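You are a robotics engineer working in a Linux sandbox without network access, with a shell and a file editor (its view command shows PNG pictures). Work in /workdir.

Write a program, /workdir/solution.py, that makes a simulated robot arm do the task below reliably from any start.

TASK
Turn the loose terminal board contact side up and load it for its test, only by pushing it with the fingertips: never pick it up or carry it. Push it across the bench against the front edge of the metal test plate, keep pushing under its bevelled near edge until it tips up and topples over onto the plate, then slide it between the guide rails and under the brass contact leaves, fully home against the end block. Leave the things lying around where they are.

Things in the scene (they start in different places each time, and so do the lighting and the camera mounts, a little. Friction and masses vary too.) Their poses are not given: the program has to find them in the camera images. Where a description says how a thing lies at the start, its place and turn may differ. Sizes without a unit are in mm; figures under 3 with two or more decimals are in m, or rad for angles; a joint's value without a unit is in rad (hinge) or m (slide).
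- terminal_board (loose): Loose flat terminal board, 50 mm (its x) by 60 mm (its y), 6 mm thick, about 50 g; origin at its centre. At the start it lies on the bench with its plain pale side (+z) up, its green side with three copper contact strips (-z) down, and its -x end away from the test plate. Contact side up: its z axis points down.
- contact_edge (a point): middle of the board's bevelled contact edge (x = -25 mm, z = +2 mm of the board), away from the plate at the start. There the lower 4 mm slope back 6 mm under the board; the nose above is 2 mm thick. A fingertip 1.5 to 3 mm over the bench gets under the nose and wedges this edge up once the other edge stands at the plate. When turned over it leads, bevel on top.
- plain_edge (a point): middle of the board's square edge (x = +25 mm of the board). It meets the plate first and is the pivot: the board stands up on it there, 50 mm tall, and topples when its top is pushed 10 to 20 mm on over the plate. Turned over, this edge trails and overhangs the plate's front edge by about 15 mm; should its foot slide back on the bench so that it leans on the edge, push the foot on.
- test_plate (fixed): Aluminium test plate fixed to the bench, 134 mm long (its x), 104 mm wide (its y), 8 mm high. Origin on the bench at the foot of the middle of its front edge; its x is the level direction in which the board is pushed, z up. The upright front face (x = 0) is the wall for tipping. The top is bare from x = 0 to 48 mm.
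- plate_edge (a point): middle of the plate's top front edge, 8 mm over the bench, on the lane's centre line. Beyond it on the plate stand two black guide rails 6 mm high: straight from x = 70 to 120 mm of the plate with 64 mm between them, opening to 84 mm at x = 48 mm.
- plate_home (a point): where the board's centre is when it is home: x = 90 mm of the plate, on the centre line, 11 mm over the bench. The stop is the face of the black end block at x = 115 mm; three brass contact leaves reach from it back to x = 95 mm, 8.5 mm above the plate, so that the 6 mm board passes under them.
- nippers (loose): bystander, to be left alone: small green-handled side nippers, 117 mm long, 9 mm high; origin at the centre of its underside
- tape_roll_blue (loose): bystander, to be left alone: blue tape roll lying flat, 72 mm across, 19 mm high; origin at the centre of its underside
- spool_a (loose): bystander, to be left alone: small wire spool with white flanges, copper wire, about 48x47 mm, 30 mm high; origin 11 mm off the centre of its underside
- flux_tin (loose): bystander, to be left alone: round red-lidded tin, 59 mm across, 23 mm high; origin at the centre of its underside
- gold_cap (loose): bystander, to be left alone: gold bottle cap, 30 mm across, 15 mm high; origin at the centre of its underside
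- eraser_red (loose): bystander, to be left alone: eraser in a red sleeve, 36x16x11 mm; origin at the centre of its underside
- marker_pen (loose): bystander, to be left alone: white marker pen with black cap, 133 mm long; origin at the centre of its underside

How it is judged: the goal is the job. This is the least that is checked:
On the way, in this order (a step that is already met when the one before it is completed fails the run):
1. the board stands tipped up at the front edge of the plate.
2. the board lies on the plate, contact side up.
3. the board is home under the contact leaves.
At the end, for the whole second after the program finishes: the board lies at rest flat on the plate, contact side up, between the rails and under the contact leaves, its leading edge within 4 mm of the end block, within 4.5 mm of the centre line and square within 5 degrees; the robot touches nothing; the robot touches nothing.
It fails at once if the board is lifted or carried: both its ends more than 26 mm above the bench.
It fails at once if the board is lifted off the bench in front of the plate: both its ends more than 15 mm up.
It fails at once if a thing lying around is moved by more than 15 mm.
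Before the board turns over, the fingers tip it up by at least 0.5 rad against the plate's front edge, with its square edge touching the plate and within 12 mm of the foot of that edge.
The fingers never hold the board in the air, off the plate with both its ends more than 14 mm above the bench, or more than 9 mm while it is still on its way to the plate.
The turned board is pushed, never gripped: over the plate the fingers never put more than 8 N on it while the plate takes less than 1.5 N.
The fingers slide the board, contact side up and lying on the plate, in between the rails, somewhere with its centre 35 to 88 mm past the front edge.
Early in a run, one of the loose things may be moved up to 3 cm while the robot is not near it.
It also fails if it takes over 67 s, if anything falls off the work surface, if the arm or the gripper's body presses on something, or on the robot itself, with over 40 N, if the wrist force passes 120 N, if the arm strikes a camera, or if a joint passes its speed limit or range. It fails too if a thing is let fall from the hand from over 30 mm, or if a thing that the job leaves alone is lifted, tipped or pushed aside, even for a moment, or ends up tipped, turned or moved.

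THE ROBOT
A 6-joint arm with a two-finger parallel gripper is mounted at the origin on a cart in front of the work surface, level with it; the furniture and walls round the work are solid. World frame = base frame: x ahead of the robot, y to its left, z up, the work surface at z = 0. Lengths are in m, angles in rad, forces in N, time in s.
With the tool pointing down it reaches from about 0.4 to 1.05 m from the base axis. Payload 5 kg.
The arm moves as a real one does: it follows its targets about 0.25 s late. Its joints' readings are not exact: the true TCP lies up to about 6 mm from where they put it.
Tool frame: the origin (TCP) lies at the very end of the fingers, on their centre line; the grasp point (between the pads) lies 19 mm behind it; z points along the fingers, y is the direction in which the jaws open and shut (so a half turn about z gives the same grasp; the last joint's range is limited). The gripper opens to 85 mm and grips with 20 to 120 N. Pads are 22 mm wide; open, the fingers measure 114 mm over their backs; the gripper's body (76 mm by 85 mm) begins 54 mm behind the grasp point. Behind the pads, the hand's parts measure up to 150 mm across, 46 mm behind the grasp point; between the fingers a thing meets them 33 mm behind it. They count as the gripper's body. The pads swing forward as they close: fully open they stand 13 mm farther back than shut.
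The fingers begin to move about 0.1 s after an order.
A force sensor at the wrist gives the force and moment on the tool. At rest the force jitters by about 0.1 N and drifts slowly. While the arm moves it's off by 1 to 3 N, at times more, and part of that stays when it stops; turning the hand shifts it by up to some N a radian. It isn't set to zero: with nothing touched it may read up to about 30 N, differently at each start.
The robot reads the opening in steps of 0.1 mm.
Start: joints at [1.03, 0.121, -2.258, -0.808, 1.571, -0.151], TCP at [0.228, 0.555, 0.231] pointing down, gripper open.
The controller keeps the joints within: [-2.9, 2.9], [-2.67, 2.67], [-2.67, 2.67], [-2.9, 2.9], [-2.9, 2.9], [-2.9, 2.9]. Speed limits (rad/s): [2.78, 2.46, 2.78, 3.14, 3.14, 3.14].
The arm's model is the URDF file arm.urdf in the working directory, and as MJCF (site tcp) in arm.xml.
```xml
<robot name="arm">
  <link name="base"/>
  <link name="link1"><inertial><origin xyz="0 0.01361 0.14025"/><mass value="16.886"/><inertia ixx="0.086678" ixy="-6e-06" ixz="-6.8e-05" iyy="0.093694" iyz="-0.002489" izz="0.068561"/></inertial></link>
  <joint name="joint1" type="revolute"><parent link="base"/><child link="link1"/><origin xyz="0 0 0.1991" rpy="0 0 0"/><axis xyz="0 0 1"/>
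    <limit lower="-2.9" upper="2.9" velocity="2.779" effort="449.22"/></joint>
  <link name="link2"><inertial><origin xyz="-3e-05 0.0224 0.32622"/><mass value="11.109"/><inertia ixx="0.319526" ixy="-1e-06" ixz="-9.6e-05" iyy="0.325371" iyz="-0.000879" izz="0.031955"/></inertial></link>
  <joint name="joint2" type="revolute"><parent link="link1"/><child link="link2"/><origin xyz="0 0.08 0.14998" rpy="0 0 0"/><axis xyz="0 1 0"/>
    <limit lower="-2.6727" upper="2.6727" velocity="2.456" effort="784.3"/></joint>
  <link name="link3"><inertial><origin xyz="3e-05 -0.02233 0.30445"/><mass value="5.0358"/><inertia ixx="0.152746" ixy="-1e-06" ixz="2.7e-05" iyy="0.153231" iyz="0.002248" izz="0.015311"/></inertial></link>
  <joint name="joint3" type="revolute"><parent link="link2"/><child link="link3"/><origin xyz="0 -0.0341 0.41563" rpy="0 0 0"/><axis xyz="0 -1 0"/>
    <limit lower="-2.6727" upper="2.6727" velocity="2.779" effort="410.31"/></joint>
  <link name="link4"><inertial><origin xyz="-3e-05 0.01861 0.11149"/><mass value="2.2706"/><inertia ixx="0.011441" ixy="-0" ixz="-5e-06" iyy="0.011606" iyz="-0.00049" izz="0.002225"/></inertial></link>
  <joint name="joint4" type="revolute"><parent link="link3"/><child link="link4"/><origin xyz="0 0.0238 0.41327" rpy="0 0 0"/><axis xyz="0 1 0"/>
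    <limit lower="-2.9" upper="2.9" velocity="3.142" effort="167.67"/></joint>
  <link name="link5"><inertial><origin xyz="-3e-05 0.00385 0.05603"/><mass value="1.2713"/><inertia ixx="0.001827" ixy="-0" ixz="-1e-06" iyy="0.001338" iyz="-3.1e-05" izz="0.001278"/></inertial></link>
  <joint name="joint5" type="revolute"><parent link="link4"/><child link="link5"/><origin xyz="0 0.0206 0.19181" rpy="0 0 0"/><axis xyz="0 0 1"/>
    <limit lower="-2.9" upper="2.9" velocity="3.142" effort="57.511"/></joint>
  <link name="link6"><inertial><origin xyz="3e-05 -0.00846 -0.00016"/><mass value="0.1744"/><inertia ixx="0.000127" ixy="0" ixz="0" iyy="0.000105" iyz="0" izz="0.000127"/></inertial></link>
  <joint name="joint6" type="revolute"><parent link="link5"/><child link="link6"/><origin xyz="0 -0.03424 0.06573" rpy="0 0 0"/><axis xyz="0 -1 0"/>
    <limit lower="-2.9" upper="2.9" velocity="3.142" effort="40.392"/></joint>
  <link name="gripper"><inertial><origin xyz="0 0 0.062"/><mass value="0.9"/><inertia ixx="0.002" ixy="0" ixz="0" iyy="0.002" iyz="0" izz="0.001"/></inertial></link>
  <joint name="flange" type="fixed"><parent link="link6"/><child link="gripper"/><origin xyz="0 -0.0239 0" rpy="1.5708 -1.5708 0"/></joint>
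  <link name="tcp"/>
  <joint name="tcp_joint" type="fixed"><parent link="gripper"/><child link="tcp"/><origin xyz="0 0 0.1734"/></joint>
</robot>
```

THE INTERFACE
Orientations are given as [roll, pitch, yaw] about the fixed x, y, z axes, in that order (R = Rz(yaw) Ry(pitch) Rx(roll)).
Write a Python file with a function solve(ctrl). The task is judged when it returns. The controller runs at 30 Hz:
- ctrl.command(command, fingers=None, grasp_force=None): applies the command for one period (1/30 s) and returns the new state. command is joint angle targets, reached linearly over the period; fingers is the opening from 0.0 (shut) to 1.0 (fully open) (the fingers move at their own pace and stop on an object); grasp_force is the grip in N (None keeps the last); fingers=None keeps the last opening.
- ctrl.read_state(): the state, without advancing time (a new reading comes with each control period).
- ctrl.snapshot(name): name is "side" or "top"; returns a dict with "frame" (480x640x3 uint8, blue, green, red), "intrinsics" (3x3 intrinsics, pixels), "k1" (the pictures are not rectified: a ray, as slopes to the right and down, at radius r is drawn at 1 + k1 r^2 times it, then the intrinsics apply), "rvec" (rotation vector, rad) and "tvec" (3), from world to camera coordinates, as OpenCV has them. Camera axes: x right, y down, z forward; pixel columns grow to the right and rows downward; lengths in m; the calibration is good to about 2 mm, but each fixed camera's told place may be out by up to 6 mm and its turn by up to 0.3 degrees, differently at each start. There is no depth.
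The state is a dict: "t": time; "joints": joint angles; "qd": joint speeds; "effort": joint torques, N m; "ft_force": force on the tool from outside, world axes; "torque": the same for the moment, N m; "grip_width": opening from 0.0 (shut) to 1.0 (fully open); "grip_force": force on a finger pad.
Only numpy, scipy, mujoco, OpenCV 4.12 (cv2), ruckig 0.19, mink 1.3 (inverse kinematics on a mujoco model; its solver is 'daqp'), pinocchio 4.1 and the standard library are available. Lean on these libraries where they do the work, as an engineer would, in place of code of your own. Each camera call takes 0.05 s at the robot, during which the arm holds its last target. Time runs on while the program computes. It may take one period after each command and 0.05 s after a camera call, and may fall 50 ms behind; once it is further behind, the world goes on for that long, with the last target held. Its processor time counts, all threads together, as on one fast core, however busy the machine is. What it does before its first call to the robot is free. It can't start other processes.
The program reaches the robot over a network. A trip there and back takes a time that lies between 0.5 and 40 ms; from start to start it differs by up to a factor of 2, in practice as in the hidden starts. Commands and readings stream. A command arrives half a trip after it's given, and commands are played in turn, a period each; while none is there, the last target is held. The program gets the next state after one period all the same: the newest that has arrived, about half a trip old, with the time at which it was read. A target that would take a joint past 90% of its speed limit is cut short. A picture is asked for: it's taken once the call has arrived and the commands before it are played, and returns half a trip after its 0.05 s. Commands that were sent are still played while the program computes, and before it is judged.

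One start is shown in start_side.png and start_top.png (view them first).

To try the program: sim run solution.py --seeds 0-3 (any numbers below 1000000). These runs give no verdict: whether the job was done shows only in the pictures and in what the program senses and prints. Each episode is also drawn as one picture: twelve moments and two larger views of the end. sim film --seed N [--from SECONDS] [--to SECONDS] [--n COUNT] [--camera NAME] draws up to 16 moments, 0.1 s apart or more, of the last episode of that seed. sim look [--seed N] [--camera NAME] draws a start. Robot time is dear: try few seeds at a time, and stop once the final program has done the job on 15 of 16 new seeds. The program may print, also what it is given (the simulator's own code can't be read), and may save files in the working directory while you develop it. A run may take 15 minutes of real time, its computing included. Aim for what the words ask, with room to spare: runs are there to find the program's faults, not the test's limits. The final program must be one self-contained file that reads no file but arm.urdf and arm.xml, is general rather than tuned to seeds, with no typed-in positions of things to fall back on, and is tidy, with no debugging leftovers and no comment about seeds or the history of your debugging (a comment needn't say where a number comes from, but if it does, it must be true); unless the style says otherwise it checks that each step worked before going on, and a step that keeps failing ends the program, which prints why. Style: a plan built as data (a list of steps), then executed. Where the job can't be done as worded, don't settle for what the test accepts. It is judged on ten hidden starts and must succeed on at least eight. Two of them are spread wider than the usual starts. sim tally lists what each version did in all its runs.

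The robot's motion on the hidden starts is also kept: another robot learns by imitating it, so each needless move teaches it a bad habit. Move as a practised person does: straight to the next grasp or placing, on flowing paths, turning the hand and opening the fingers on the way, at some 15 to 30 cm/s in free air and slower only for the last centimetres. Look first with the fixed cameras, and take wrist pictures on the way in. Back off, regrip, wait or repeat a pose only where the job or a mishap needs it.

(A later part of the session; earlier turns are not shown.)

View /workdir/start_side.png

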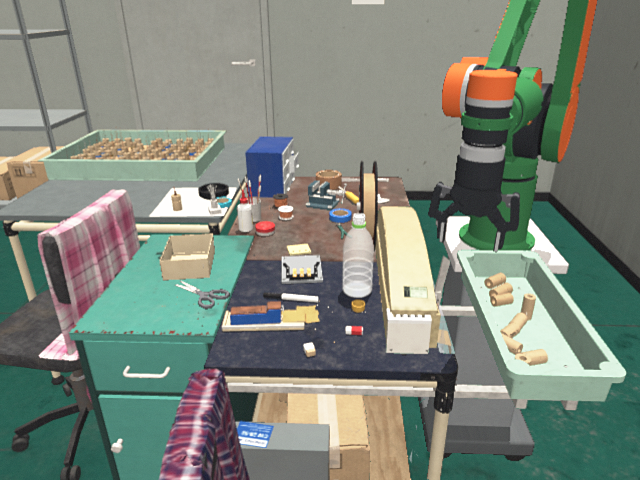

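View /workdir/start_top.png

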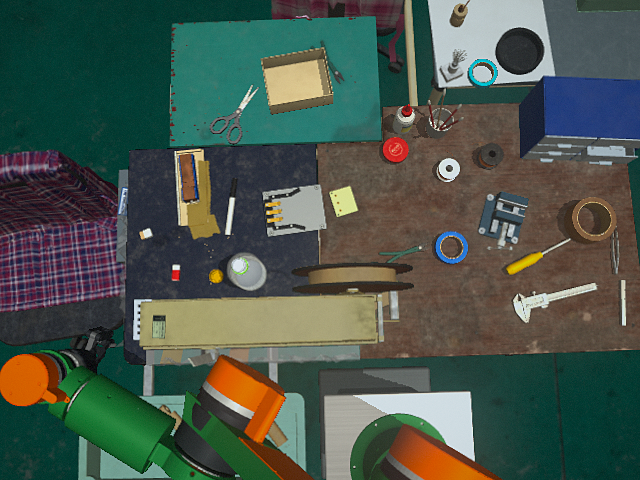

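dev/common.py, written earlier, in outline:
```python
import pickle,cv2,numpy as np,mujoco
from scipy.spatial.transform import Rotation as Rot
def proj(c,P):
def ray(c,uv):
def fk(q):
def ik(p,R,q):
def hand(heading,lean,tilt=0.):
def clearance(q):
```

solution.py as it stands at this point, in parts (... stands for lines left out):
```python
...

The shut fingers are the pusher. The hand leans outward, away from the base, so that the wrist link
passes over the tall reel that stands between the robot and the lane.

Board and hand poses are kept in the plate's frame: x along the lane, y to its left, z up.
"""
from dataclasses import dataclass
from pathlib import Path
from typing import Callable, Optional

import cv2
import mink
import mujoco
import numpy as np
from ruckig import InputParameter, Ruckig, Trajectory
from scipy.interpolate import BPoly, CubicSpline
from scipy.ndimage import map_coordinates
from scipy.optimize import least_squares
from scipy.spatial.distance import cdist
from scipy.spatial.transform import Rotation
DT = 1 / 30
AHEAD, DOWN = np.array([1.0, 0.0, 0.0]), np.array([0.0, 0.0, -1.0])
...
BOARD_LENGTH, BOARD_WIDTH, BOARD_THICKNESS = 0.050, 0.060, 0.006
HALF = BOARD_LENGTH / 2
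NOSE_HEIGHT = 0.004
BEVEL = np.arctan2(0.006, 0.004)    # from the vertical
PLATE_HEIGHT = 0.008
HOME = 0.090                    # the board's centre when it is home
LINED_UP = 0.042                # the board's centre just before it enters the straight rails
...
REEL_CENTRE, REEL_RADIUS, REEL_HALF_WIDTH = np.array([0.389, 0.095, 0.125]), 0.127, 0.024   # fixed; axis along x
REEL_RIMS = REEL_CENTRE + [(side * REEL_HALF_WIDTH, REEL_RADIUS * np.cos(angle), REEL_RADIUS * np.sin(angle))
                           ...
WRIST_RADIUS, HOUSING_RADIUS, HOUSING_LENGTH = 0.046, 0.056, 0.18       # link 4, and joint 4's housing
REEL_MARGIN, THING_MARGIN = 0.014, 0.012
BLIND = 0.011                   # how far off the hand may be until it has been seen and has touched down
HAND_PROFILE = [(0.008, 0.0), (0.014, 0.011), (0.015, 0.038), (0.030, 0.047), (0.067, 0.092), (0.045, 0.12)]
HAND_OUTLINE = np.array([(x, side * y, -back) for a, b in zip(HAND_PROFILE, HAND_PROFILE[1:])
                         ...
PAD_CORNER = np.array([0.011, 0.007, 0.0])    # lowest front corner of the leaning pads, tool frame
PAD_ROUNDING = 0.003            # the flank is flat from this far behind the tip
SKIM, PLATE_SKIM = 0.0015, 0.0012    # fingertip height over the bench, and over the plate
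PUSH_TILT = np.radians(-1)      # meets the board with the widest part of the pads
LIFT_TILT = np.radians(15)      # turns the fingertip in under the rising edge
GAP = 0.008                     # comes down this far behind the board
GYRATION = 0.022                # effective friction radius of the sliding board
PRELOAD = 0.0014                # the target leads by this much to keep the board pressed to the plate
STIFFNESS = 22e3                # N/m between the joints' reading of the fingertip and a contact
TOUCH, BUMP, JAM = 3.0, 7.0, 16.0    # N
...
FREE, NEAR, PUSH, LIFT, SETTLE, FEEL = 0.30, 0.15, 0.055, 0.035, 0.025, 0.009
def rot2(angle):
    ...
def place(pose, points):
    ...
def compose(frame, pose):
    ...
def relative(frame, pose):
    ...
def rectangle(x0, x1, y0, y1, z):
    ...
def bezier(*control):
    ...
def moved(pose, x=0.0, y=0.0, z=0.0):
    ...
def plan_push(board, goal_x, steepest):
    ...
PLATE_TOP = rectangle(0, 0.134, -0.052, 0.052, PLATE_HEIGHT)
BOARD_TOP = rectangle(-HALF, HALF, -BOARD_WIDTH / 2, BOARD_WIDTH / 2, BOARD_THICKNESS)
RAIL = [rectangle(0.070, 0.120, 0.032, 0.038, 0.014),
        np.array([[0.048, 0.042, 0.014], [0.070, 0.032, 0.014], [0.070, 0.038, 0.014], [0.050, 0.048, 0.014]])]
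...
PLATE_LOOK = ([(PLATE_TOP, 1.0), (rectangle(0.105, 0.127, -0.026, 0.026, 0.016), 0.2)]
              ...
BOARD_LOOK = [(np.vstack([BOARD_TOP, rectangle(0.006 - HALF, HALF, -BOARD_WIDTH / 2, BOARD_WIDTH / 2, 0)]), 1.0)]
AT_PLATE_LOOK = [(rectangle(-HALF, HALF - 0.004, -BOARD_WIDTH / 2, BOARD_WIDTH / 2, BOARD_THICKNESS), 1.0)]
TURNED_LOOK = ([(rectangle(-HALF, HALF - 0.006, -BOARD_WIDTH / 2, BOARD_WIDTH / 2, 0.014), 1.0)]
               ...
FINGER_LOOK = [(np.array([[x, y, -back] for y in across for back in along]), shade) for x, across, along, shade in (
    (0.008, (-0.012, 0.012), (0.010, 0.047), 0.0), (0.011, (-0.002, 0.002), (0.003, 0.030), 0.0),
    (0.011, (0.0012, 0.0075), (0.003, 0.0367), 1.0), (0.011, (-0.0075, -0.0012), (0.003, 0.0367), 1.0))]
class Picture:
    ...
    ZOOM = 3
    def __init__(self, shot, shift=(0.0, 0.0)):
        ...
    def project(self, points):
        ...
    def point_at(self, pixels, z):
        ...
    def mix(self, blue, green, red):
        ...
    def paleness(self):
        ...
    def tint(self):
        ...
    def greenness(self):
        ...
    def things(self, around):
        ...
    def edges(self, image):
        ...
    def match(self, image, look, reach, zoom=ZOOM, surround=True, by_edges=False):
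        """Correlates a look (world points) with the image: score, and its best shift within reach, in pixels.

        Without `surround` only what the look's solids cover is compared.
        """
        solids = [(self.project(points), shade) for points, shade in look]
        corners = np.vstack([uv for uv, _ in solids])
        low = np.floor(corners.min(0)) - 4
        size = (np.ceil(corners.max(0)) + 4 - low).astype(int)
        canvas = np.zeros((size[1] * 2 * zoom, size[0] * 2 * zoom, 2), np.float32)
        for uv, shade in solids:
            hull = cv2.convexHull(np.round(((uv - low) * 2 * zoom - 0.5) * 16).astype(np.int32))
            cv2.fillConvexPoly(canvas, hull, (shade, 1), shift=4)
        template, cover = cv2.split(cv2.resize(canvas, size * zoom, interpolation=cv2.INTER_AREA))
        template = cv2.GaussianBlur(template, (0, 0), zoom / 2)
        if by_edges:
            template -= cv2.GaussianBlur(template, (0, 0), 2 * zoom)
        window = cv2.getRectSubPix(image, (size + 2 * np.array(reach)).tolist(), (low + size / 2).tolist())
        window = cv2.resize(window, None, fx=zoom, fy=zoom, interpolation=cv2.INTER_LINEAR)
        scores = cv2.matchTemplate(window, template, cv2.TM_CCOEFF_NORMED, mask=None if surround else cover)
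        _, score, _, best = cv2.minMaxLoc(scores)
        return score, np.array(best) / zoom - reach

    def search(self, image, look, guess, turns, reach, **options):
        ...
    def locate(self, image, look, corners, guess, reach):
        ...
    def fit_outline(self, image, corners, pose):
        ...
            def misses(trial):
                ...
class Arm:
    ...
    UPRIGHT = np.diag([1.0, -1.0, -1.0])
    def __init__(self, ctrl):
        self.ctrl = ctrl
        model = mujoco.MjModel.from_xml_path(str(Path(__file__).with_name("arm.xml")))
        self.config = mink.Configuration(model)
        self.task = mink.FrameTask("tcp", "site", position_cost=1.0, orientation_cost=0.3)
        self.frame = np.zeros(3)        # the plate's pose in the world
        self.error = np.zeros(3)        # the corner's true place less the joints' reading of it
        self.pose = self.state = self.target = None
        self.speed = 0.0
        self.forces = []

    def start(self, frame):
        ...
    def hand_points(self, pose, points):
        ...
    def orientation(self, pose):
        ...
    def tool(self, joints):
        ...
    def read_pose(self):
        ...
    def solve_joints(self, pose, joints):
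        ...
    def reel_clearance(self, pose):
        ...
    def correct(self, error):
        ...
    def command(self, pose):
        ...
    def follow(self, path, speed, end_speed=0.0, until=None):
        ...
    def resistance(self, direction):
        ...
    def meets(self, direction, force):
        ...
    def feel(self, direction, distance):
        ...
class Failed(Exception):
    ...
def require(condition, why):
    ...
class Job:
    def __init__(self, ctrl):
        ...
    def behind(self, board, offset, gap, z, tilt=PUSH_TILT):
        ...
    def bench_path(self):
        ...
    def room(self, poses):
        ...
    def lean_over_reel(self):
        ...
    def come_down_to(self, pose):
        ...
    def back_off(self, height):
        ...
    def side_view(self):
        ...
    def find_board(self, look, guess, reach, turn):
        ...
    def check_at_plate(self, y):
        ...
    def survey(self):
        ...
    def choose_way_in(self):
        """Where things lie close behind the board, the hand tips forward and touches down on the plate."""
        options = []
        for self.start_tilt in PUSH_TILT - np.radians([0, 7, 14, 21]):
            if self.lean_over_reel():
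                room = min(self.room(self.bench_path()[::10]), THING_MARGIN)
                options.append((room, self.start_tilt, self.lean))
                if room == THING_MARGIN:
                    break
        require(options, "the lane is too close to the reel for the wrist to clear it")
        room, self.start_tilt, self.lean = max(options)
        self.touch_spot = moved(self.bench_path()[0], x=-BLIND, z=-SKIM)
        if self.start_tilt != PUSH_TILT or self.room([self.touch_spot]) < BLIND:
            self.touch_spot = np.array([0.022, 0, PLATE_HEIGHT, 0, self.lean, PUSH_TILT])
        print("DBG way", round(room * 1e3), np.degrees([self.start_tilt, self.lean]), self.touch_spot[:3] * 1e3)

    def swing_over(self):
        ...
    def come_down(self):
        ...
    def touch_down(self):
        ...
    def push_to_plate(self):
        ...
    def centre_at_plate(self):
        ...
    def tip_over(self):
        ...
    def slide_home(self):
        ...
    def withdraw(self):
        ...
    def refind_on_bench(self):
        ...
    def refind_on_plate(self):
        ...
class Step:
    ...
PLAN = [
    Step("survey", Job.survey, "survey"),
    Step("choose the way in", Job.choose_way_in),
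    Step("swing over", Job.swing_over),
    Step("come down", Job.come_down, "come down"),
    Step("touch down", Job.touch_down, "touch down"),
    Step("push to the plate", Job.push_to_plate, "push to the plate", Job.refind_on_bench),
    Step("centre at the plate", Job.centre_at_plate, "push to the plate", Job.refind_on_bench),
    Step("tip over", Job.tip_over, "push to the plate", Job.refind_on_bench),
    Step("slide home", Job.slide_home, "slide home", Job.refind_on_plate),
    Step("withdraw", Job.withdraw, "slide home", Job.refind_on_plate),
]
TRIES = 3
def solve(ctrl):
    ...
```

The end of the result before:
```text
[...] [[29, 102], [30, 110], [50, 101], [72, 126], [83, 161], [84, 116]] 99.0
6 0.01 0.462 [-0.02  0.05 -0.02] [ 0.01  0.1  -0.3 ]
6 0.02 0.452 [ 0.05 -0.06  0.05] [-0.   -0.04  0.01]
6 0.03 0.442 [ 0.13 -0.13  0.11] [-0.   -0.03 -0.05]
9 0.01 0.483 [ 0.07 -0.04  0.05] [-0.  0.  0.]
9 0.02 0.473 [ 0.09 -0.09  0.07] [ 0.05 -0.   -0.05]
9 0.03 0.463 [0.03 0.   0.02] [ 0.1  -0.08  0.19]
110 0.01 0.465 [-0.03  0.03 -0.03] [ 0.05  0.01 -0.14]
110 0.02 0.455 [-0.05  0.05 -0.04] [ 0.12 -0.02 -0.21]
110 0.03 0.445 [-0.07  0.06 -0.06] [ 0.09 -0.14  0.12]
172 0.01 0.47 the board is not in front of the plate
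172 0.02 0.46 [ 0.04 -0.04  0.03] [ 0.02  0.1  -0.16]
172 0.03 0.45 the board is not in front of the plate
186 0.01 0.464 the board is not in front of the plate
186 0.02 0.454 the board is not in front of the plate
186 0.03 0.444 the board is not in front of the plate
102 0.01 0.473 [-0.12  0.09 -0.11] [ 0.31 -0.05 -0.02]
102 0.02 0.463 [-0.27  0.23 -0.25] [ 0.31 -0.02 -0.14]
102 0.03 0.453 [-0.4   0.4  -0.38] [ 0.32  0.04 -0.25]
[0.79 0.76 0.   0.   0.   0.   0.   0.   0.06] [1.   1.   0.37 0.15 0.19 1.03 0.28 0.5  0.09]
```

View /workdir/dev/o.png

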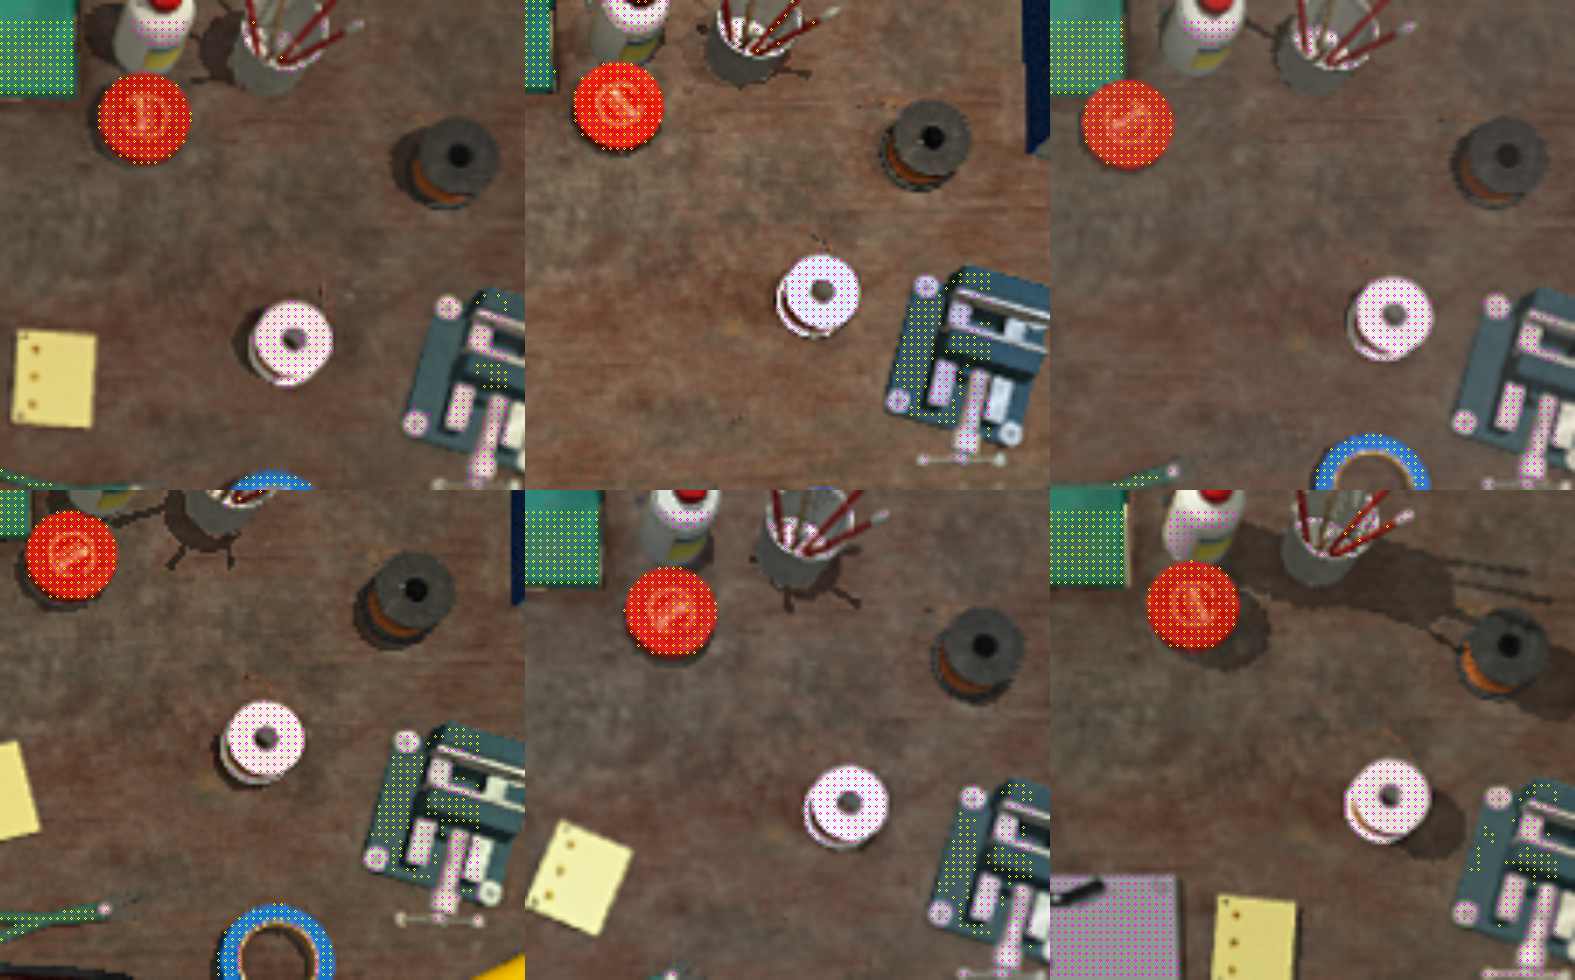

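```bash
cd /workdir/dev; cat > t5.py <<'E'
import sys; sys.path.insert(0,'..')
from common import *
import solution as S
np.set_printoptions(precision=1,suppress=True,linewidth=200)
shots=pickle.load(open('shots.pkl','rb')); RR=S.REEL_RIMS; T=[]
for k in (172,186):
    S.REEL_RIMS=RR; p=S.Picture(shots[k]); pl,_=p.locate(p.mix(1,0,0),S.PLATE_LOOK,S.PLATE_TOP,np.r_[p.point_at(p.intrinsics[:2,2],0)[:2],np.pi/2],110); g=S.compose(pl,[-.07,0,0]); b0,_=p.locate(p.paleness(),S.BOARD_LOOK,S.BOARD_TOP,g,30)
    for dx in (0,.01,.02,.03):
        a=np.linspace(0,6.28,60); P=np.vstack([np.c_[a*0+x,.095+.124*np.cos(a),.125+.124*np.sin(a)] for x in (.37,.408)])
        uv=p.project(P)+p.project(np.array([.45+dx,.05,0]))-p.project(np.array([.45,.05,0]))
        S.REEL_RIMS=RR+[dx*.82,0,0]; im=shots[k]['frame'].copy(); cv2.fillConvexPoly(im,cv2.convexHull(uv.astype('i4')),(25,25,30))
        q=S.Picture(dict(shots[k],frame=im)); e=q.edges(q.paleness()); c,sc=q.search(e,S.BOARD_LOOK,g,np.arange(-40,41,4),30,zoom=1,by_edges=True); b,sh=q.fit_outline(q.paleness(),S.BOARD_TOP,c)
        print(k,dx,(c-b0)*[1e3,1e3,57],round(sc,2),(b-b0)*[1e3,1e3,57],round(sh,2))
        u,v=p.project(np.r_[b0[:2],0]).astype(int); T.append(cv2.resize(np.clip(128+2*e[v-40:v+50,u-45:u+45],0,255).astype('u1'),None,fx=4,fy=4))
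cv2.imwrite('o.png',np.vstack([np.hstack(T[:4]),np.hstack(T[4:])]))
E
python3 t5.py
```

View /workdir/dev/o.png

```text
172 0 [-1.2  0.7 -0.3] 0.72 [0. 0. 0.] 1.0
172 0.01 [-57.4  39.3  -0.3] 0.88 [-57.4  39.3  -0.3] 0.0
172 0.02 [-1.1 -1.5  3.7] 0.63 [ 0.   0.1 -0.2] 1.0
172 0.03 [-41.7 -29.8  -0.3] 0.76 [-41.7 -29.8  -0.3] 0.0
186 0 [-1.1 -1.6 -0.5] 0.71 [0. 0. 0.] 1.0
186 0.01 [-53.2  59.3 -12.4] 0.75 [-53.2  59.3 -12.4] 0.0
186 0.02 [-44.1  52.6  -8.4] 0.69 [-44.1  52.6  -8.4] 0.0
186 0.03 [-37.2 -14.3  -8.4] 0.96 [-37.2 -14.3  -8.4] 0.0
```

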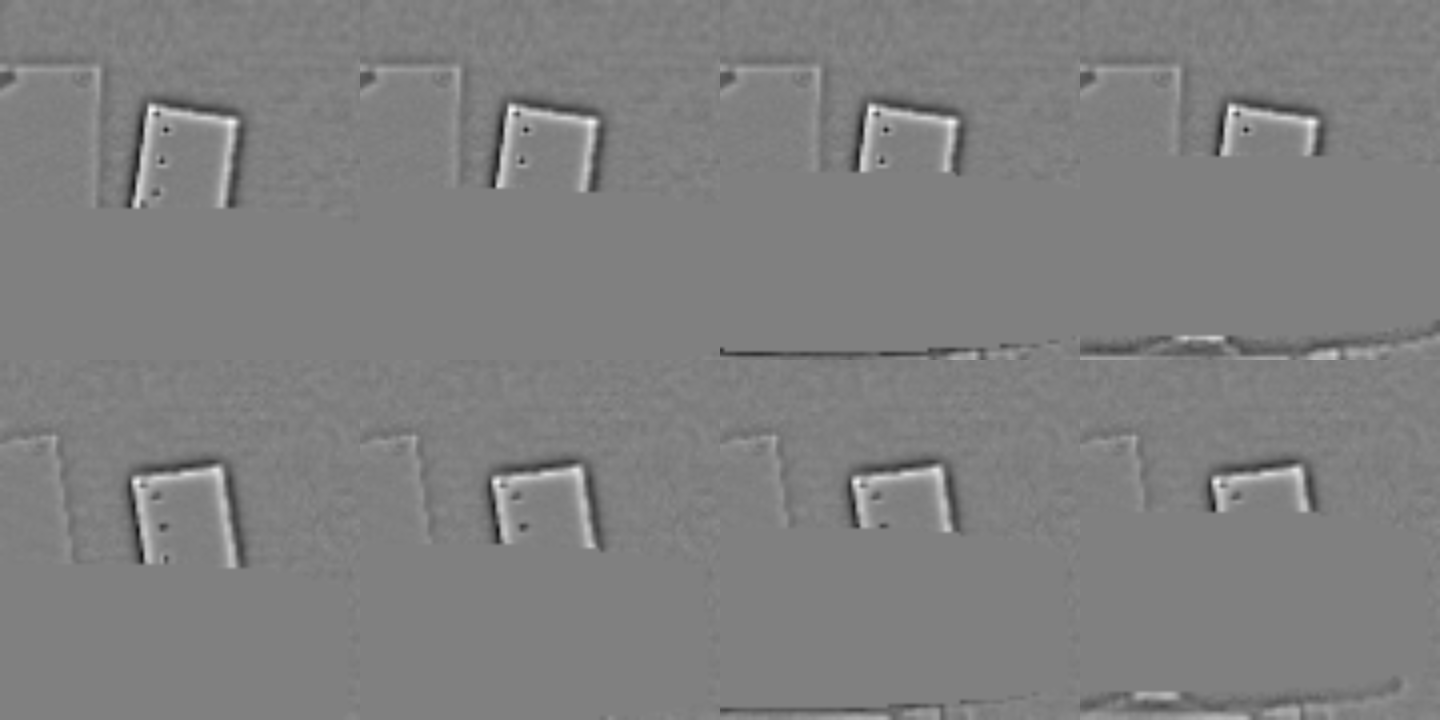

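```bash
cd /workdir; python3 - <<'E'
s=open('solution.py').read()
def rep(a,b):
    global s
    assert a in s,a
    s=s.replace(a,b)
rep('''        if by_edges:
            template -= cv2.GaussianBlur(template, (0, 0), 2 * zoom)
''','''        method = cv2.TM_CCOEFF_NORMED
        if by_edges:
            template, method = template - cv2.GaussianBlur(template, (0, 0), 2 * zoom), cv2.TM_CCOEFF
''')
rep("template, cv2.TM_CCOEFF_NORMED, mask","template, method, mask")
rep('''str(Path(__file__).with_name("arm.xml"))''','"arm.xml"'); rep("from pathlib import Path\n","")
open('dev/solution_dbg.py','w').write(s)
s=''.join(l for l in s.splitlines(True) if 'DBG' not in l)
rep("room, self.start_tilt, self.lean = max(options)","_, self.start_tilt, self.lean = max(options)")
open('solution.py','w').write(s)
E
cd dev; python3 t4.py | tail -19; cd ..; awk 'length>120' solution.py; cat solution.py
```

```text
[[0, 179], [8, 8], [14, 138], [17, 1], [18, 119], [24, 110]] 97.0
[[118, 151], [121, 6], [123, 146], [124, 138], [125, 121], [125, 183]] 134.0
[[29, 102], [30, 110], [50, 101], [72, 126], [83, 161], [84, 116]] 99.0
        path[:, 2] = PLATE_SKIM + (np.interp(path[:, 0], [-HALF, -0.012], [0, PLATE_HEIGHT]) if leaning else PLATE_HEIGHT)
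        require(contact is not None and abs(contact[0] + HALF - HOME) < 0.004, "the board did not stop at the end block")
"""Turn the terminal board over against the test plate and slide it home, by pushing only.

The shut fingers are the pusher. The hand leans outward, away from the base, so that the wrist link
passes over the tall reel that stands between the robot and the lane.

Board and hand poses are kept in the plate's frame: x along the lane, y to its left, z up.
"""
from dataclasses import dataclass
from typing import Callable, Optional

import cv2
import mink
import mujoco
import numpy as np
from ruckig import InputParameter, Ruckig, Trajectory
from scipy.interpolate import BPoly, CubicSpline
from scipy.ndimage import map_coordinates
from scipy.optimize import least_squares
from scipy.spatial.distance import cdist
from scipy.spatial.transform import Rotation

DT = 1 / 30
AHEAD, DOWN = np.array([1.0, 0.0, 0.0]), np.array([0.0, 0.0, -1.0])

# The job
BOARD_LENGTH, BOARD_WIDTH, BOARD_THICKNESS = 0.050, 0.060, 0.006
HALF = BOARD_LENGTH / 2
NOSE_HEIGHT = 0.004
BEVEL = np.arctan2(0.006, 0.004)    # from the vertical
PLATE_HEIGHT = 0.008
HOME = 0.090                    # the board's centre when it is home
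LINED_UP = 0.042                # the board's centre just before it enters the straight rails

# Keeping clear
REEL_CENTRE, REEL_RADIUS, REEL_HALF_WIDTH = np.array([0.389, 0.095, 0.125]), 0.127, 0.024   # fixed; axis along x
REEL_RIMS = REEL_CENTRE + [(side * REEL_HALF_WIDTH, REEL_RADIUS * np.cos(angle), REEL_RADIUS * np.sin(angle))
                           for side in (1, -1) for angle in np.linspace(0, 2 * np.pi, 36)]
WRIST_RADIUS, HOUSING_RADIUS, HOUSING_LENGTH = 0.046, 0.056, 0.18       # link 4, and joint 4's housing
REEL_MARGIN, THING_MARGIN = 0.014, 0.012
BLIND = 0.011                   # how far off the hand may be until it has been seen and has touched down
HAND_PROFILE = [(0.008, 0.0), (0.014, 0.011), (0.015, 0.038), (0.030, 0.047), (0.067, 0.092), (0.045, 0.12)]
HAND_OUTLINE = np.array([(x, side * y, -back) for a, b in zip(HAND_PROFILE, HAND_PROFILE[1:])
                         for y, back in np.linspace(a, b, 5) for side in (1, -1) for x in (-0.010, 0.010)])

# The pusher
PAD_CORNER = np.array([0.011, 0.007, 0.0])    # lowest front corner of the leaning pads, tool frame
PAD_ROUNDING = 0.003            # the flank is flat from this far behind the tip
SKIM, PLATE_SKIM = 0.0015, 0.0012    # fingertip height over the bench, and over the plate
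PUSH_TILT = np.radians(-1)      # meets the board with the widest part of the pads
LIFT_TILT = np.radians(15)      # turns the fingertip in under the rising edge
GAP = 0.008                     # comes down this far behind the board
GYRATION = 0.022                # effective friction radius of the sliding board
PRELOAD = 0.0014                # the target leads by this much to keep the board pressed to the plate
STIFFNESS = 22e3                # N/m between the joints' reading of the fingertip and a contact
TOUCH, BUMP, JAM = 3.0, 7.0, 16.0    # N

# Speeds, m/s
FREE, NEAR, PUSH, LIFT, SETTLE, FEEL = 0.30, 0.15, 0.055, 0.035, 0.025, 0.009


# ---------------------------------------------------------------- geometry

def rot2(angle):
    c, s = np.cos(angle), np.sin(angle)
    return np.array([[c, -s], [s, c]])


def place(pose, points):
    """Points given in the frame of a planar pose (x, y, yaw), expressed in its parent frame."""
    out = np.array(points, float)
    out[..., :2] = out[..., :2] @ rot2(pose[2]).T + pose[:2]
    return out


def compose(frame, pose):
    return np.r_[place(frame, pose[:2]), frame[2] + pose[2]]


def relative(frame, pose):
    return np.r_[rot2(-frame[2]) @ (pose[:2] - frame[:2]), pose[2] - frame[2]]


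def rectangle(x0, x1, y0, y1, z):
    return np.array([[x0, y0, z], [x1, y0, z], [x1, y1, z], [x0, y1, z]])


def bezier(*control):
    return BPoly(np.array(control)[:, None], [0, 1])(np.linspace(0, 1, 60))


def moved(pose, x=0.0, y=0.0, z=0.0):
    return pose + np.array([x, y, z, 0, 0, 0])


def plan_push(board, goal_x, steepest):
    """One steady turn and slide that squares the board and takes it towards the centre line.

    `steepest` limits the slope of the slide. Gives the offset from the middle of the trailing edge
    at which a push makes this motion, and the board's poses on the way.
    """
    x, y, yaw = board
    forward = max(goal_x - x, 0.006)
    slope = np.clip(np.arctan2(-y, forward) - yaw / 2, -np.arctan(steepest), np.arctan(steepest))
    offset = np.clip(yaw * GYRATION ** 2 / forward - HALF * np.tan(slope), -0.014, 0.014)
    share = np.linspace(0, 1, 30)
    sideways = forward * share * np.tan(slope + yaw * (1 - share / 2))
    return offset, np.c_[x + forward * share, y + sideways, yaw * (1 - share)]


# ---------------------------------------------------------------- vision

PLATE_TOP = rectangle(0, 0.134, -0.052, 0.052, PLATE_HEIGHT)
BOARD_TOP = rectangle(-HALF, HALF, -BOARD_WIDTH / 2, BOARD_WIDTH / 2, BOARD_THICKNESS)
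RAIL = [rectangle(0.070, 0.120, 0.032, 0.038, 0.014),
        np.array([[0.048, 0.042, 0.014], [0.070, 0.032, 0.014], [0.070, 0.038, 0.014], [0.050, 0.048, 0.014]])]

# A look is a list of (points, shade): convex solids, painted in turn on a background of shade 0.
PLATE_LOOK = ([(PLATE_TOP, 1.0), (rectangle(0.105, 0.127, -0.026, 0.026, 0.016), 0.2)]
              + [(np.vstack([part, part - [0, 0, 0.006]]) * [1, side, 1], 0.0) for part in RAIL for side in (1, -1)])
BOARD_LOOK = [(np.vstack([BOARD_TOP, rectangle(0.006 - HALF, HALF, -BOARD_WIDTH / 2, BOARD_WIDTH / 2, 0)]), 1.0)]
AT_PLATE_LOOK = [(rectangle(-HALF, HALF - 0.004, -BOARD_WIDTH / 2, BOARD_WIDTH / 2, BOARD_THICKNESS), 1.0)]
TURNED_LOOK = ([(rectangle(-HALF, HALF - 0.006, -BOARD_WIDTH / 2, BOARD_WIDTH / 2, 0.014), 1.0)]
               + [(rectangle(x, HALF - 0.006, y - half, y + half, 0.014), 0.0)
                  for y in (-0.018, 0, 0.018) for x, half in ((-0.016, 0.001), (0.005, 0.0035))])
# In the tool frame, seen from ahead: the black fingers and, on them, the pale flanks of the two pads.
FINGER_LOOK = [(np.array([[x, y, -back] for y in across for back in along]), shade) for x, across, along, shade in (
    (0.008, (-0.012, 0.012), (0.010, 0.047), 0.0), (0.011, (-0.002, 0.002), (0.003, 0.030), 0.0),
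    (0.011, (0.0012, 0.0075), (0.003, 0.0367), 1.0), (0.011, (-0.0075, -0.0012), (0.003, 0.0367), 1.0))]


class Picture:
    """One camera frame with its projection; `shift` (pixels) corrects the told pose of the camera."""

    ZOOM = 3

    def __init__(self, shot, shift=(0.0, 0.0)):
        self.bgr = shot["frame"].astype(np.float32)
        self.intrinsics, self.k1 = np.asarray(shot["intrinsics"]), shot["k1"]
        self.rvec, self.tvec = np.asarray(shot["rvec"], float), np.asarray(shot["tvec"], float)
        self.rotation = cv2.Rodrigues(self.rvec)[0]
        self.shift = np.array(shift)
        self.clear = np.ones(self.bgr.shape[:2], np.float32)    # 0 where the reel hides the bench
        cv2.fillConvexPoly(self.clear, cv2.convexHull(np.round(self.project(REEL_RIMS)).astype(np.int32)), 0)
        self.clear = cv2.erode(self.clear, np.ones((7, 7), np.uint8))

    def project(self, points):
        local = points @ self.rotation.T + self.tvec
        xy = local[..., :2] / local[..., 2:]
        xy = xy * (1 + self.k1 * (xy ** 2).sum(-1, keepdims=True))
        return xy * np.diag(self.intrinsics)[:2] + self.intrinsics[:2, 2] + self.shift

    def point_at(self, pixels, z):
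        """The points at height z that are seen at the given pixels."""
        xy = cv2.undistortPoints((pixels - self.shift).reshape(-1, 1, 2), self.intrinsics, np.r_[self.k1, 0, 0, 0])
        rays = cv2.convertPointsToHomogeneous(xy).reshape(pixels.shape[:-1] + (3,)) @ self.rotation
        eye = -self.tvec @ self.rotation
        return eye + rays * (z - eye[2]) / rays[..., 2:]

    def mix(self, blue, green, red):
        return cv2.transform(self.bgr, np.array([[blue, green, red]], np.float32))

    def paleness(self):
        """High on the board's plain side."""
        return self.mix(-1, 1.3, 0)

    def tint(self):
        """High on the board's plain side too; less sharp, but nearly blind to shadows."""
        return np.minimum(self.mix(-1, 2, -1) / (self.mix(1, 1, 1) + 30), 0.15)

    def greenness(self):
        """High on the board's contact side."""
        return np.clip(self.mix(0, 1, -1) / (self.mix(1, 1, 1) + 30), 0, 0.25)

    def things(self, around):
        """Points on the tops of the spool, tin, tape roll and nippers, told from the bench by colour."""
        corner = np.maximum(np.round(self.project(around)).astype(int) - 90, 0)
        window = self.bgr[corner[1]:corner[1] + 180, corner[0]:corner[0] + 180]
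        blue, green, red = cv2.split(cv2.blur(window, (3, 3)))
        kinds = [((blue > 1.6 * np.median(blue)) & (blue > 0.8 * red) & (red > 0.8 * blue), 0.030),
                 (red > 2.2 * green + 10, 0.023), (blue > 2 * red + 10, 0.019), (green > 1.3 * red + 5, 0.009)]
        points = [np.empty((0, 3))]
        for mask, height in kinds:
            pixels = np.argwhere(mask[::2, ::2])[:, ::-1] * 2.0 + corner
            if len(pixels):
                points.append(self.point_at(pixels, height))
        return np.vstack(points)

    def edges(self, image):
        """The fine detail of an image, left out where the reel is in the way; to be matched `by_edges`."""
        smooth = cv2.GaussianBlur(image * self.clear, (0, 0), 2) / (cv2.GaussianBlur(self.clear, (0, 0), 2) + 1e-3)
        return (image - smooth) * self.clear

    def match(self, image, look, reach, zoom=ZOOM, surround=True, by_edges=False):
        """Correlates a look (world points) with the image: score, and its best shift within reach, in pixels.

        Without `surround` only what the look's solids cover is compared.
        """
        solids = [(self.project(points), shade) for points, shade in look]
        corners = np.vstack([uv for uv, _ in solids])
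        low = np.floor(corners.min(0)) - 4
        size = (np.ceil(corners.max(0)) + 4 - low).astype(int)
        canvas = np.zeros((size[1] * 2 * zoom, size[0] * 2 * zoom, 2), np.float32)
        for uv, shade in solids:
            hull = cv2.convexHull(np.round(((uv - low) * 2 * zoom - 0.5) * 16).astype(np.int32))
            cv2.fillConvexPoly(canvas, hull, (shade, 1), shift=4)
        template, cover = cv2.split(cv2.resize(canvas, size * zoom, interpolation=cv2.INTER_AREA))
        template = cv2.GaussianBlur(template, (0, 0), zoom / 2)
        method = cv2.TM_CCOEFF_NORMED
        if by_edges:
            template, method = template - cv2.GaussianBlur(template, (0, 0), 2 * zoom), cv2.TM_CCOEFF
        window = cv2.getRectSubPix(image, (size + 2 * np.array(reach)).tolist(), (low + size / 2).tolist())
        window = cv2.resize(window, None, fx=zoom, fy=zoom, interpolation=cv2.INTER_LINEAR)
        scores = cv2.matchTemplate(window, template, method, mask=None if surround else cover)
        _, score, _, best = cv2.minMaxLoc(scores)
        return score, np.array(best) / zoom - reach

    def search(self, image, look, guess, turns, reach, **options):
        """The best planar world pose of a look near a guess, and its score."""
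        middle = look[0][0].mean(0)
        centre = place(guess, middle)
        found = []
        for yaw in guess[2] + np.radians(turns):
            pose = np.r_[centre[:2] - rot2(yaw) @ middle[:2], yaw]
            score, shift = self.match(image, [(place(pose, p), shade) for p, shade in look], reach, **options)
            found.append((score, pose, shift))
        score, pose, shift = max(found, key=lambda item: item[0])
        pose[:2] += (self.point_at(self.project(centre) + shift, centre[2]) - centre)[:2]
        return pose, score

    def locate(self, image, look, corners, guess, reach):
        """Finds a flat thing from a rough guess: its pose, and the share of its outline that was seen."""
        edges = self.edges(image)
        pose, _ = self.search(edges, look, guess, np.arange(-40, 41, 4), reach, zoom=1, by_edges=True)
        return self.fit_outline(image, corners, pose)

    def fit_outline(self, image, corners, pose):
        """Refines the pose of a bright flat polygon on its edges; also gives the share of edge found."""
        along = np.linspace(0.08, 0.92, 24)[:, None]
        sides = list(zip(corners, np.roll(corners, -1, 0)))
        points = np.vstack([a + (b - a) * along for a, b in sides])
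        ahead = np.vstack([a + (b - a) * (along + 0.01) for a, b in sides])
        for reach in (3, 2, 1.5):
            uv = self.project(place(pose, points))
            tangent = self.project(place(pose, ahead)) - uv
            inward = tangent[:, ::-1] * [1, -1] / np.linalg.norm(tangent, axis=1, keepdims=True)
            steps = np.arange(-reach - 0.5, reach + 0.6, 0.25)
            probe = uv[:, None] + inward[:, None] * steps[:, None]
            profile = map_coordinates(image, [probe[..., 1], probe[..., 0]], order=1)
            rise, steps = profile[:, 4:] - profile[:, :-4], steps[2:-2]
            weight = np.clip(rise - 0.5 * rise.max(1, keepdims=True), 0, None) + 1e-6
            edge = uv + inward * (weight @ steps / weight.sum(1))[:, None]
            clear = map_coordinates(self.clear, uv.T[::-1], order=0) > 0
            seen = clear & (rise.max(1) > 12)

            def misses(trial):
                return ((self.project(place(trial, points)) - edge) * inward).sum(1) * seen

            pose = least_squares(misses, pose, loss="cauchy", f_scale=0.35, x_scale="jac", max_nfev=10).x
        return pose, np.sum(seen & (np.abs(misses(pose)) < 0.6)) / max(clear.sum(), 30)


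# ---------------------------------------------------------------- arm

class Arm:
    """Moves the lowest front corner of the pads.

    A hand pose is (x, y, z, heading, lean, tilt) in the plate's frame: the pads' flanks face along
    `heading`, `lean` rolls the hand to the right of it and `tilt` swings the fingertips ahead.
    """

    UPRIGHT = np.diag([1.0, -1.0, -1.0])

    def __init__(self, ctrl):
        self.ctrl = ctrl
        model = mujoco.MjModel.from_xml_path("arm.xml")
        self.config = mink.Configuration(model)
        self.task = mink.FrameTask("tcp", "site", position_cost=1.0, orientation_cost=0.3)
        self.frame = np.zeros(3)        # the plate's pose in the world
< truncated lines 284-390 >
... have the effect it should."""


def require(condition, why):
    if not condition:
        raise Failed(why)


class Job:
    def __init__(self, ctrl):
        self.ctrl = ctrl
        self.arm = Arm(ctrl)
        self.plate = None               # in the world
        self.board = None               # in the plate's frame
        self.things = None              # points on the tops of the things lying around, in the world
        self.side_shift = np.zeros(2)
        self.lean, self.start_tilt = 0.0, PUSH_TILT
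        self.touch_spot = None          # hand pose on the surface where the fingertips first touch down

    # -- hand poses and paths

    def behind(self, board, offset, gap, z, tilt=PUSH_TILT):
        """The hand square to the board's trailing edge, pushing `offset` to the left of its middle."""
        height = BOARD_THICKNESS - SKIM
        inner, outer = (height * np.cos(self.lean) - PAD_ROUNDING) / np.sin(self.lean), -height * np.tan(self.lean)
        corner = offset - (inner + outer) / 2       # the flat of the pads meets the board between these two
        return np.r_[place(board, [-HALF - gap, corner]), z, board[2], self.lean, tilt]

    def bench_path(self):
        """Hand poses from just behind the board until it stands at the plate."""
        offset, poses = plan_push(self.board, -HALF, steepest=0.4)
        tilts = np.linspace(self.start_tilt, PUSH_TILT, len(poses))
        return np.array([self.behind(self.board, offset, GAP, SKIM, self.start_tilt)]
                        + [self.behind(pose, offset, 0, SKIM, tilt) for pose, tilt in zip(poses, tilts)])

    def room(self, poses):
        """The least distance from the hand to a thing lying around."""
        hand = np.vstack([self.arm.hand_points(pose, HAND_OUTLINE) for pose in poses])
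        hand = hand[hand[:, 2] < 0.05]
        above = np.maximum(hand[:, 2:] - self.things[:, 2], 0)
        return np.hypot(cdist(hand[:, :2], self.things[:, :2]), above).min(initial=1.0)

    def lean_over_reel(self):
        """Takes the least lean that keeps the wrist link over the reel all along the lane."""
        for self.lean in np.radians(np.arange(22, 49, 2)):
            path = self.bench_path()
            poses = moved(path[0], x=-BLIND), path[-1], self.behind([HOME, 0, 0], 0, 0, PLATE_HEIGHT)
            if all(self.arm.reel_clearance(pose) > REEL_MARGIN for pose in poses):
                return True
        return False

    def come_down_to(self, pose):
        """Down from above in an arch, or level if the fingertips are already low and behind."""
        arm = self.arm
        if arm.pose[2] < pose[2] + SKIM and arm.pose[0] < pose[0]:
            arm.follow(bezier(arm.pose, (arm.pose + pose) / 2, moved(pose, x=-0.003), pose), PUSH, PUSH)
            return
        above = moved(pose, z=0.018)
        if abs(arm.pose[0] - pose[0]) > 0.012:
            rise = moved(arm.pose, z=max(0.035 - arm.pose[2], 0))
            arm.follow(bezier(arm.pose, rise, moved(above, z=0.02), above), NEAR, LIFT)
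        stopped = arm.follow(bezier(arm.pose, moved(pose, z=0.010), pose), PUSH, SETTLE, arm.meets(DOWN, BUMP))
        require(not stopped, "the fingertips came down on something")

    def back_off(self, height):
        arm = self.arm
        arm.follow(bezier(arm.pose, moved(arm.pose, x=-0.012), moved(arm.pose, x=-0.012, z=height)), NEAR)

    # -- looking

    def side_view(self):
        picture = Picture(self.ctrl.snapshot("side"), self.side_shift)
        self.arm.state = self.ctrl.read_state()
        return picture

    def find_board(self, look, guess, reach, turn):
        """The board's pose in a new side picture, within `reach` pixels and `turn` degrees of a guess."""
        picture, found = self.side_view(), []
        for image in [picture.greenness()] if look is TURNED_LOOK else [picture.paleness(), picture.tint()]:
            pose, _ = picture.search(image, look, compose(self.plate, guess), [0], reach, zoom=1)
            found.append(picture.search(image, look, pose, np.arange(-turn, turn + 1, 2), 2))
        pose, score = max(found, key=lambda item: item[1])
        require(score > 0.55, "the board is not seen where and how it should lie")
        return relative(self.plate, pose)

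    def check_at_plate(self, y):
        self.board = self.find_board(AT_PLATE_LOOK, np.array([-HALF, y, 0]), 8, 0)
        require(abs(self.board[0] + HALF) < 0.012, "the board is not at the plate")

    # -- steps

    def survey(self):
        """Finds plate and board from above, and lines the side camera up with that view on the board."""
        top, side, top_again = (Picture(self.ctrl.snapshot(name)) for name in ("top", "side", "top"))
        mid_picture = np.r_[top.point_at(top.intrinsics[:2, 2], 0)[:2], np.pi / 2]
        plate, share = top.locate(top.mix(1, 0, 0), PLATE_LOOK, PLATE_TOP, mid_picture, 110)
        require(share > 0.55, "the test plate is not in the top picture")
        board, share = top.locate(top.paleness(), BOARD_LOOK, BOARD_TOP, compose(plate, [-0.07, 0, 0]), 30)
        require(share > 0.55, "the board is not in front of the plate")
        again, share = top_again.fit_outline(top_again.paleness(), BOARD_TOP, board)
        require(share > 0.5 and np.linalg.norm((again - board)[:2]) < 0.001, "the board moved between the pictures")

        look = [(place(board, points), shade) for points, shade in BOARD_LOOK]
        matches = [side.match(image, look, 14) for image in (side.paleness(), side.tint())]
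        score, self.side_shift = max(matches, key=lambda found: found[0])
        require(score > 0.5, "the board is not in the side picture")

        things = top.things(np.r_[board[:2], 0])
        along = (things[:, :2] - plate[:2]) @ rot2(plate[2])[:, 0]
        self.things = things[(along < -0.015) & (np.linalg.norm(things[:, :2] - board[:2], axis=1) > 0.048)]
        self.plate, self.board = plate, relative(plate, board)
        self.arm.start(plate)

    def choose_way_in(self):
        """Where things lie close behind the board, the hand tips forward and touches down on the plate."""
        options = []
        for self.start_tilt in PUSH_TILT - np.radians([0, 7, 14, 21]):
            if self.lean_over_reel():
                room = min(self.room(self.bench_path()[::10]), THING_MARGIN)
                options.append((room, self.start_tilt, self.lean))
                if room == THING_MARGIN:
                    break
        require(options, "the lane is too close to the reel for the wrist to clear it")
        _, self.start_tilt, self.lean = max(options)
        self.touch_spot = moved(self.bench_path()[0], x=-BLIND, z=-SKIM)
        if self.start_tilt != PUSH_TILT or self.room([self.touch_spot]) < BLIND:
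            self.touch_spot = np.array([0.022, 0, PLATE_HEIGHT, 0, self.lean, PUSH_TILT])

    def swing_over(self):
        """Out round the bottle and the reel, shutting the fingers and leaning the hand on the way."""
        arm = self.arm
        outward = place([0, 0, -self.plate[2]], [1.0, 0.0])
        over = moved(self.touch_spot, z=0.045)
        first = np.r_[moved(arm.pose, *(0.33 * outward), 0.09)[:3], (arm.pose + over)[3:] / 2]
        arm.follow(bezier(arm.pose, first, moved(over, *(0.07 * outward + [0.05, 0]), 0.16), over), FREE, 0.1)

    def come_down(self):
        """Looks once more on the way down, in case the board has been moved."""
        arm = self.arm
        seen = self.find_board(BOARD_LOOK, self.board, 16, 14)
        changed = np.abs(seen - self.board) > [0.006, 0.003, np.radians(7)]
        if changed.any():
            self.board = np.r_[seen[:2], seen[2] if changed[2] else self.board[2]]
            self.choose_way_in()
        low = moved(self.touch_spot, z=0.007)
        arm.follow(bezier(arm.pose, moved(arm.pose, z=-0.012), moved(low, z=0.02), low), 0.1, FEEL)

    def touch_down(self):
        """Finds the true height of the fingertips by touch, and their true place in the side picture."""
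        arm, surface = self.arm, self.touch_spot[2]
        contact = arm.feel(DOWN, 0.020)
        require(contact is not None, "the fingertips did not touch down")
        arm.correct([0, 0, surface - contact[2]])
        arm.command(moved(arm.pose, z=surface + SKIM - arm.pose[2]))
        picture, read = self.side_view(), arm.read_pose()
        look = [(arm.hand_points(read, points), shade) for points, shade in FINGER_LOOK]
        score, shift = picture.match(picture.mix(1, 1, 1), look, (8, 4), zoom=5, surround=False)
        require(score > 0.65, "the fingertips are not in the side picture")
        corner = place(self.plate, read[:3])
        seen = picture.point_at(picture.project(corner) + shift, corner[2])
        arm.correct(place([0, 0, -self.plate[2]], seen - corner))

    def push_to_plate(self):
        arm, path = self.arm, self.bench_path()
        self.come_down_to(path[0])
        short = np.searchsorted(path[:, 0], -BOARD_LENGTH - 0.004)
        path = np.vstack([path[:short], np.r_[-BOARD_LENGTH - 0.004, path[-1, 1:]]])
        stopped = arm.follow(path, PUSH, FEEL, arm.meets(AHEAD, BUMP))
        require(not stopped, "the board stopped short of the plate")
        contact = arm.feel(AHEAD, 0.016)
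        require(contact is not None, "the board did not stop at the plate")
        arm.correct([-BOARD_LENGTH - contact[0], 0, 0])
        arm.command(np.r_[PRELOAD - BOARD_LENGTH, path[-1, 1:]])
        self.check_at_plate(arm.pose[1])

    def centre_at_plate(self):
        """A board that would miss the mouth of the rails is shoved along the plate's front face."""
        if abs(self.board[1]) > 0.0045:
            self.arm.follow([moved(self.arm.pose, y=-self.board[1])], LIFT)
            for _ in range(6):
                self.arm.command(self.arm.pose)
            self.check_at_plate(0)
            require(abs(self.board[1]) < 0.010, "the board is too far off the centre line")

    def tip_over(self):
        """Rises with the bevelled edge, turning in under it, then pushes the standing board over."""
        arm = self.arm
        y, way = arm.pose[1], []
        for degrees, lead in ((0, 1), (15, 1), (30, 0.7), (45, 0.3), (60, 0.3), (75, 1.2)):
            angle, tilt = np.radians(degrees), np.interp(degrees, [0, 50], [PUSH_TILT, LIFT_TILT])
            below_nose = rot2(min(angle + tilt, BEVEL)) @ [0, SKIM - NOSE_HEIGHT]
            on_board = np.array([lead * PRELOAD - BOARD_LENGTH, NOSE_HEIGHT]) + below_nose
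            x, z = rot2(-angle) @ on_board - [BOARD_THICKNESS * np.sin(angle), 0]
            way.append([x, y, z, 0, self.lean, tilt])
        way.append([0.012, y, 0.043, 0, self.lean, LIFT_TILT])
        path = CubicSpline([0, 1, 2, 3, 4, 5, 7.3], way, bc_type="natural")
        arm.follow(path(np.linspace(0, 3, 40)), LIFT, LIFT)
        arm.follow(path(np.linspace(3, 7.3, 50)), PUSH)
        landing = np.array([0.009, self.board[1], 0])
        back = self.behind(landing, 0, GAP, 0.028, LIFT_TILT / 3)
        arm.follow(bezier(arm.pose, moved(back, x=0.005, z=0.012), back), 0.1, PUSH)
        self.board = self.find_board(TURNED_LOOK, landing, 8, 0)
        require(self.board[0] > -HALF, "the board fell back")
        self.board[0] = min(self.board[0], landing[0])      # this view judges distance poorly: err on the near side

    def slide_home(self):
        """Steers the board between the rails; one that still leans on the plate's edge is pushed by its foot."""
        arm = self.arm
        leaning = self.board[0] < 0.002
        offset, poses = plan_push(self.board, max(LINED_UP, self.board[0] + 0.01), steepest=0.2)
        path = np.array([self.behind(self.board, offset, GAP, 0)] + [self.behind(pose, offset, 0, 0) for pose in poses])
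        path = np.vstack([path[path[:, 0] < HOME - HALF - 0.004], np.r_[HOME - HALF - 0.004, path[-1, 1:]]])
        path[:, 2] = PLATE_SKIM + (np.interp(path[:, 0], [-HALF, -0.012], [0, PLATE_HEIGHT]) if leaning else PLATE_HEIGHT)
        self.come_down_to(path[0])
        require(not arm.follow(path, PUSH, FEEL, arm.meets(AHEAD, JAM)), "the board jammed on its way in")
        contact = arm.feel(AHEAD, 0.014)
        require(contact is not None and abs(contact[0] + HALF - HOME) < 0.004, "the board did not stop at the end block")

    def withdraw(self):
        self.back_off(0.05)
        self.board = self.find_board(TURNED_LOOK, np.array([HOME, 0, 0]), 5, 0)
        require(self.board[0] > HOME - 0.02 and abs(self.board[1]) < 0.006, "the board is not seen at home")

    # -- after a mishap

    def refind_on_bench(self):
        self.back_off(max(0.03 - self.arm.pose[2], 0))
        self.board = self.find_board(BOARD_LOOK, self.board, 16, 20)
        self.board[0] = min(self.board[0], -HALF - 0.004)
        self.start_tilt = PUSH_TILT

    def refind_on_plate(self):
        self.back_off(max(0.03 - self.arm.pose[2], 0))
        self.board = self.find_board(TURNED_LOOK, np.array([HOME / 2, 0, 0]), 14, 12)


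@dataclass(frozen=True)
class Step:
    name: str
    action: Callable[[Job], None]                       # raises Failed if it did not work
    retry_from: Optional[str] = None                    # the step to take up again then
    recover: Optional[Callable[[Job], None]] = None     # what to do first


PLAN = [
    Step("survey", Job.survey, "survey"),
    Step("choose the way in", Job.choose_way_in),
    Step("swing over", Job.swing_over),
    Step("come down", Job.come_down, "come down"),
    Step("touch down", Job.touch_down, "touch down"),
    Step("push to the plate", Job.push_to_plate, "push to the plate", Job.refind_on_bench),
    Step("centre at the plate", Job.centre_at_plate, "push to the plate", Job.refind_on_bench),
    Step("tip over", Job.tip_over, "push to the plate", Job.refind_on_bench),
    Step("slide home", Job.slide_home, "slide home", Job.refind_on_plate),
    Step("withdraw", Job.withdraw, "slide home", Job.refind_on_plate),
]
TRIES = 3


def solve(ctrl):
    cv2.setNumThreads(1)
    job = Job(ctrl)
    names = [step.name for step in PLAN]
    failures = dict.fromkeys(names, 0)
    index = 0
    while index < len(PLAN):
        step = PLAN[index]
        try:
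            step.action(job)
            index += 1
        except Failed as why:
            failures[step.name] += 1
            print(f"'{step.name}' failed: {why}")
            try:
                if step.recover:
                    step.recover(job)
                require(step.retry_from and failures[step.name] < TRIES, f"no more tries for '{step.name}'")
            except Failed as end:
                print(f"Giving up: {end}")
                return
            index = names.index(step.retry_from)
    print("The board is home, contact side up.")
Traceback (most recent call last):
  File "/workdir/dev/t4.py", line 18, in <module>
    S.REEL_RIMS=RR; j=S.Job(C(shots[k])); j.survey(); p0,b0=j.plate,S.compose(j.plate,j.board); p=S.Picture(shots[k])
                      ~~~~~^^^^^^^^^^^^^
  File "/workdir/dev/../solution.py", line 396, in __init__
    self.arm = Arm(ctrl)
               ~~~^^^^^^
  File "/workdir/dev/../solution.py", line 275, in __init__
    model = mujoco.MjModel.from_xml_path("arm.xml")
ValueError: ParseXML: Error opening file 'arm.xml'
```

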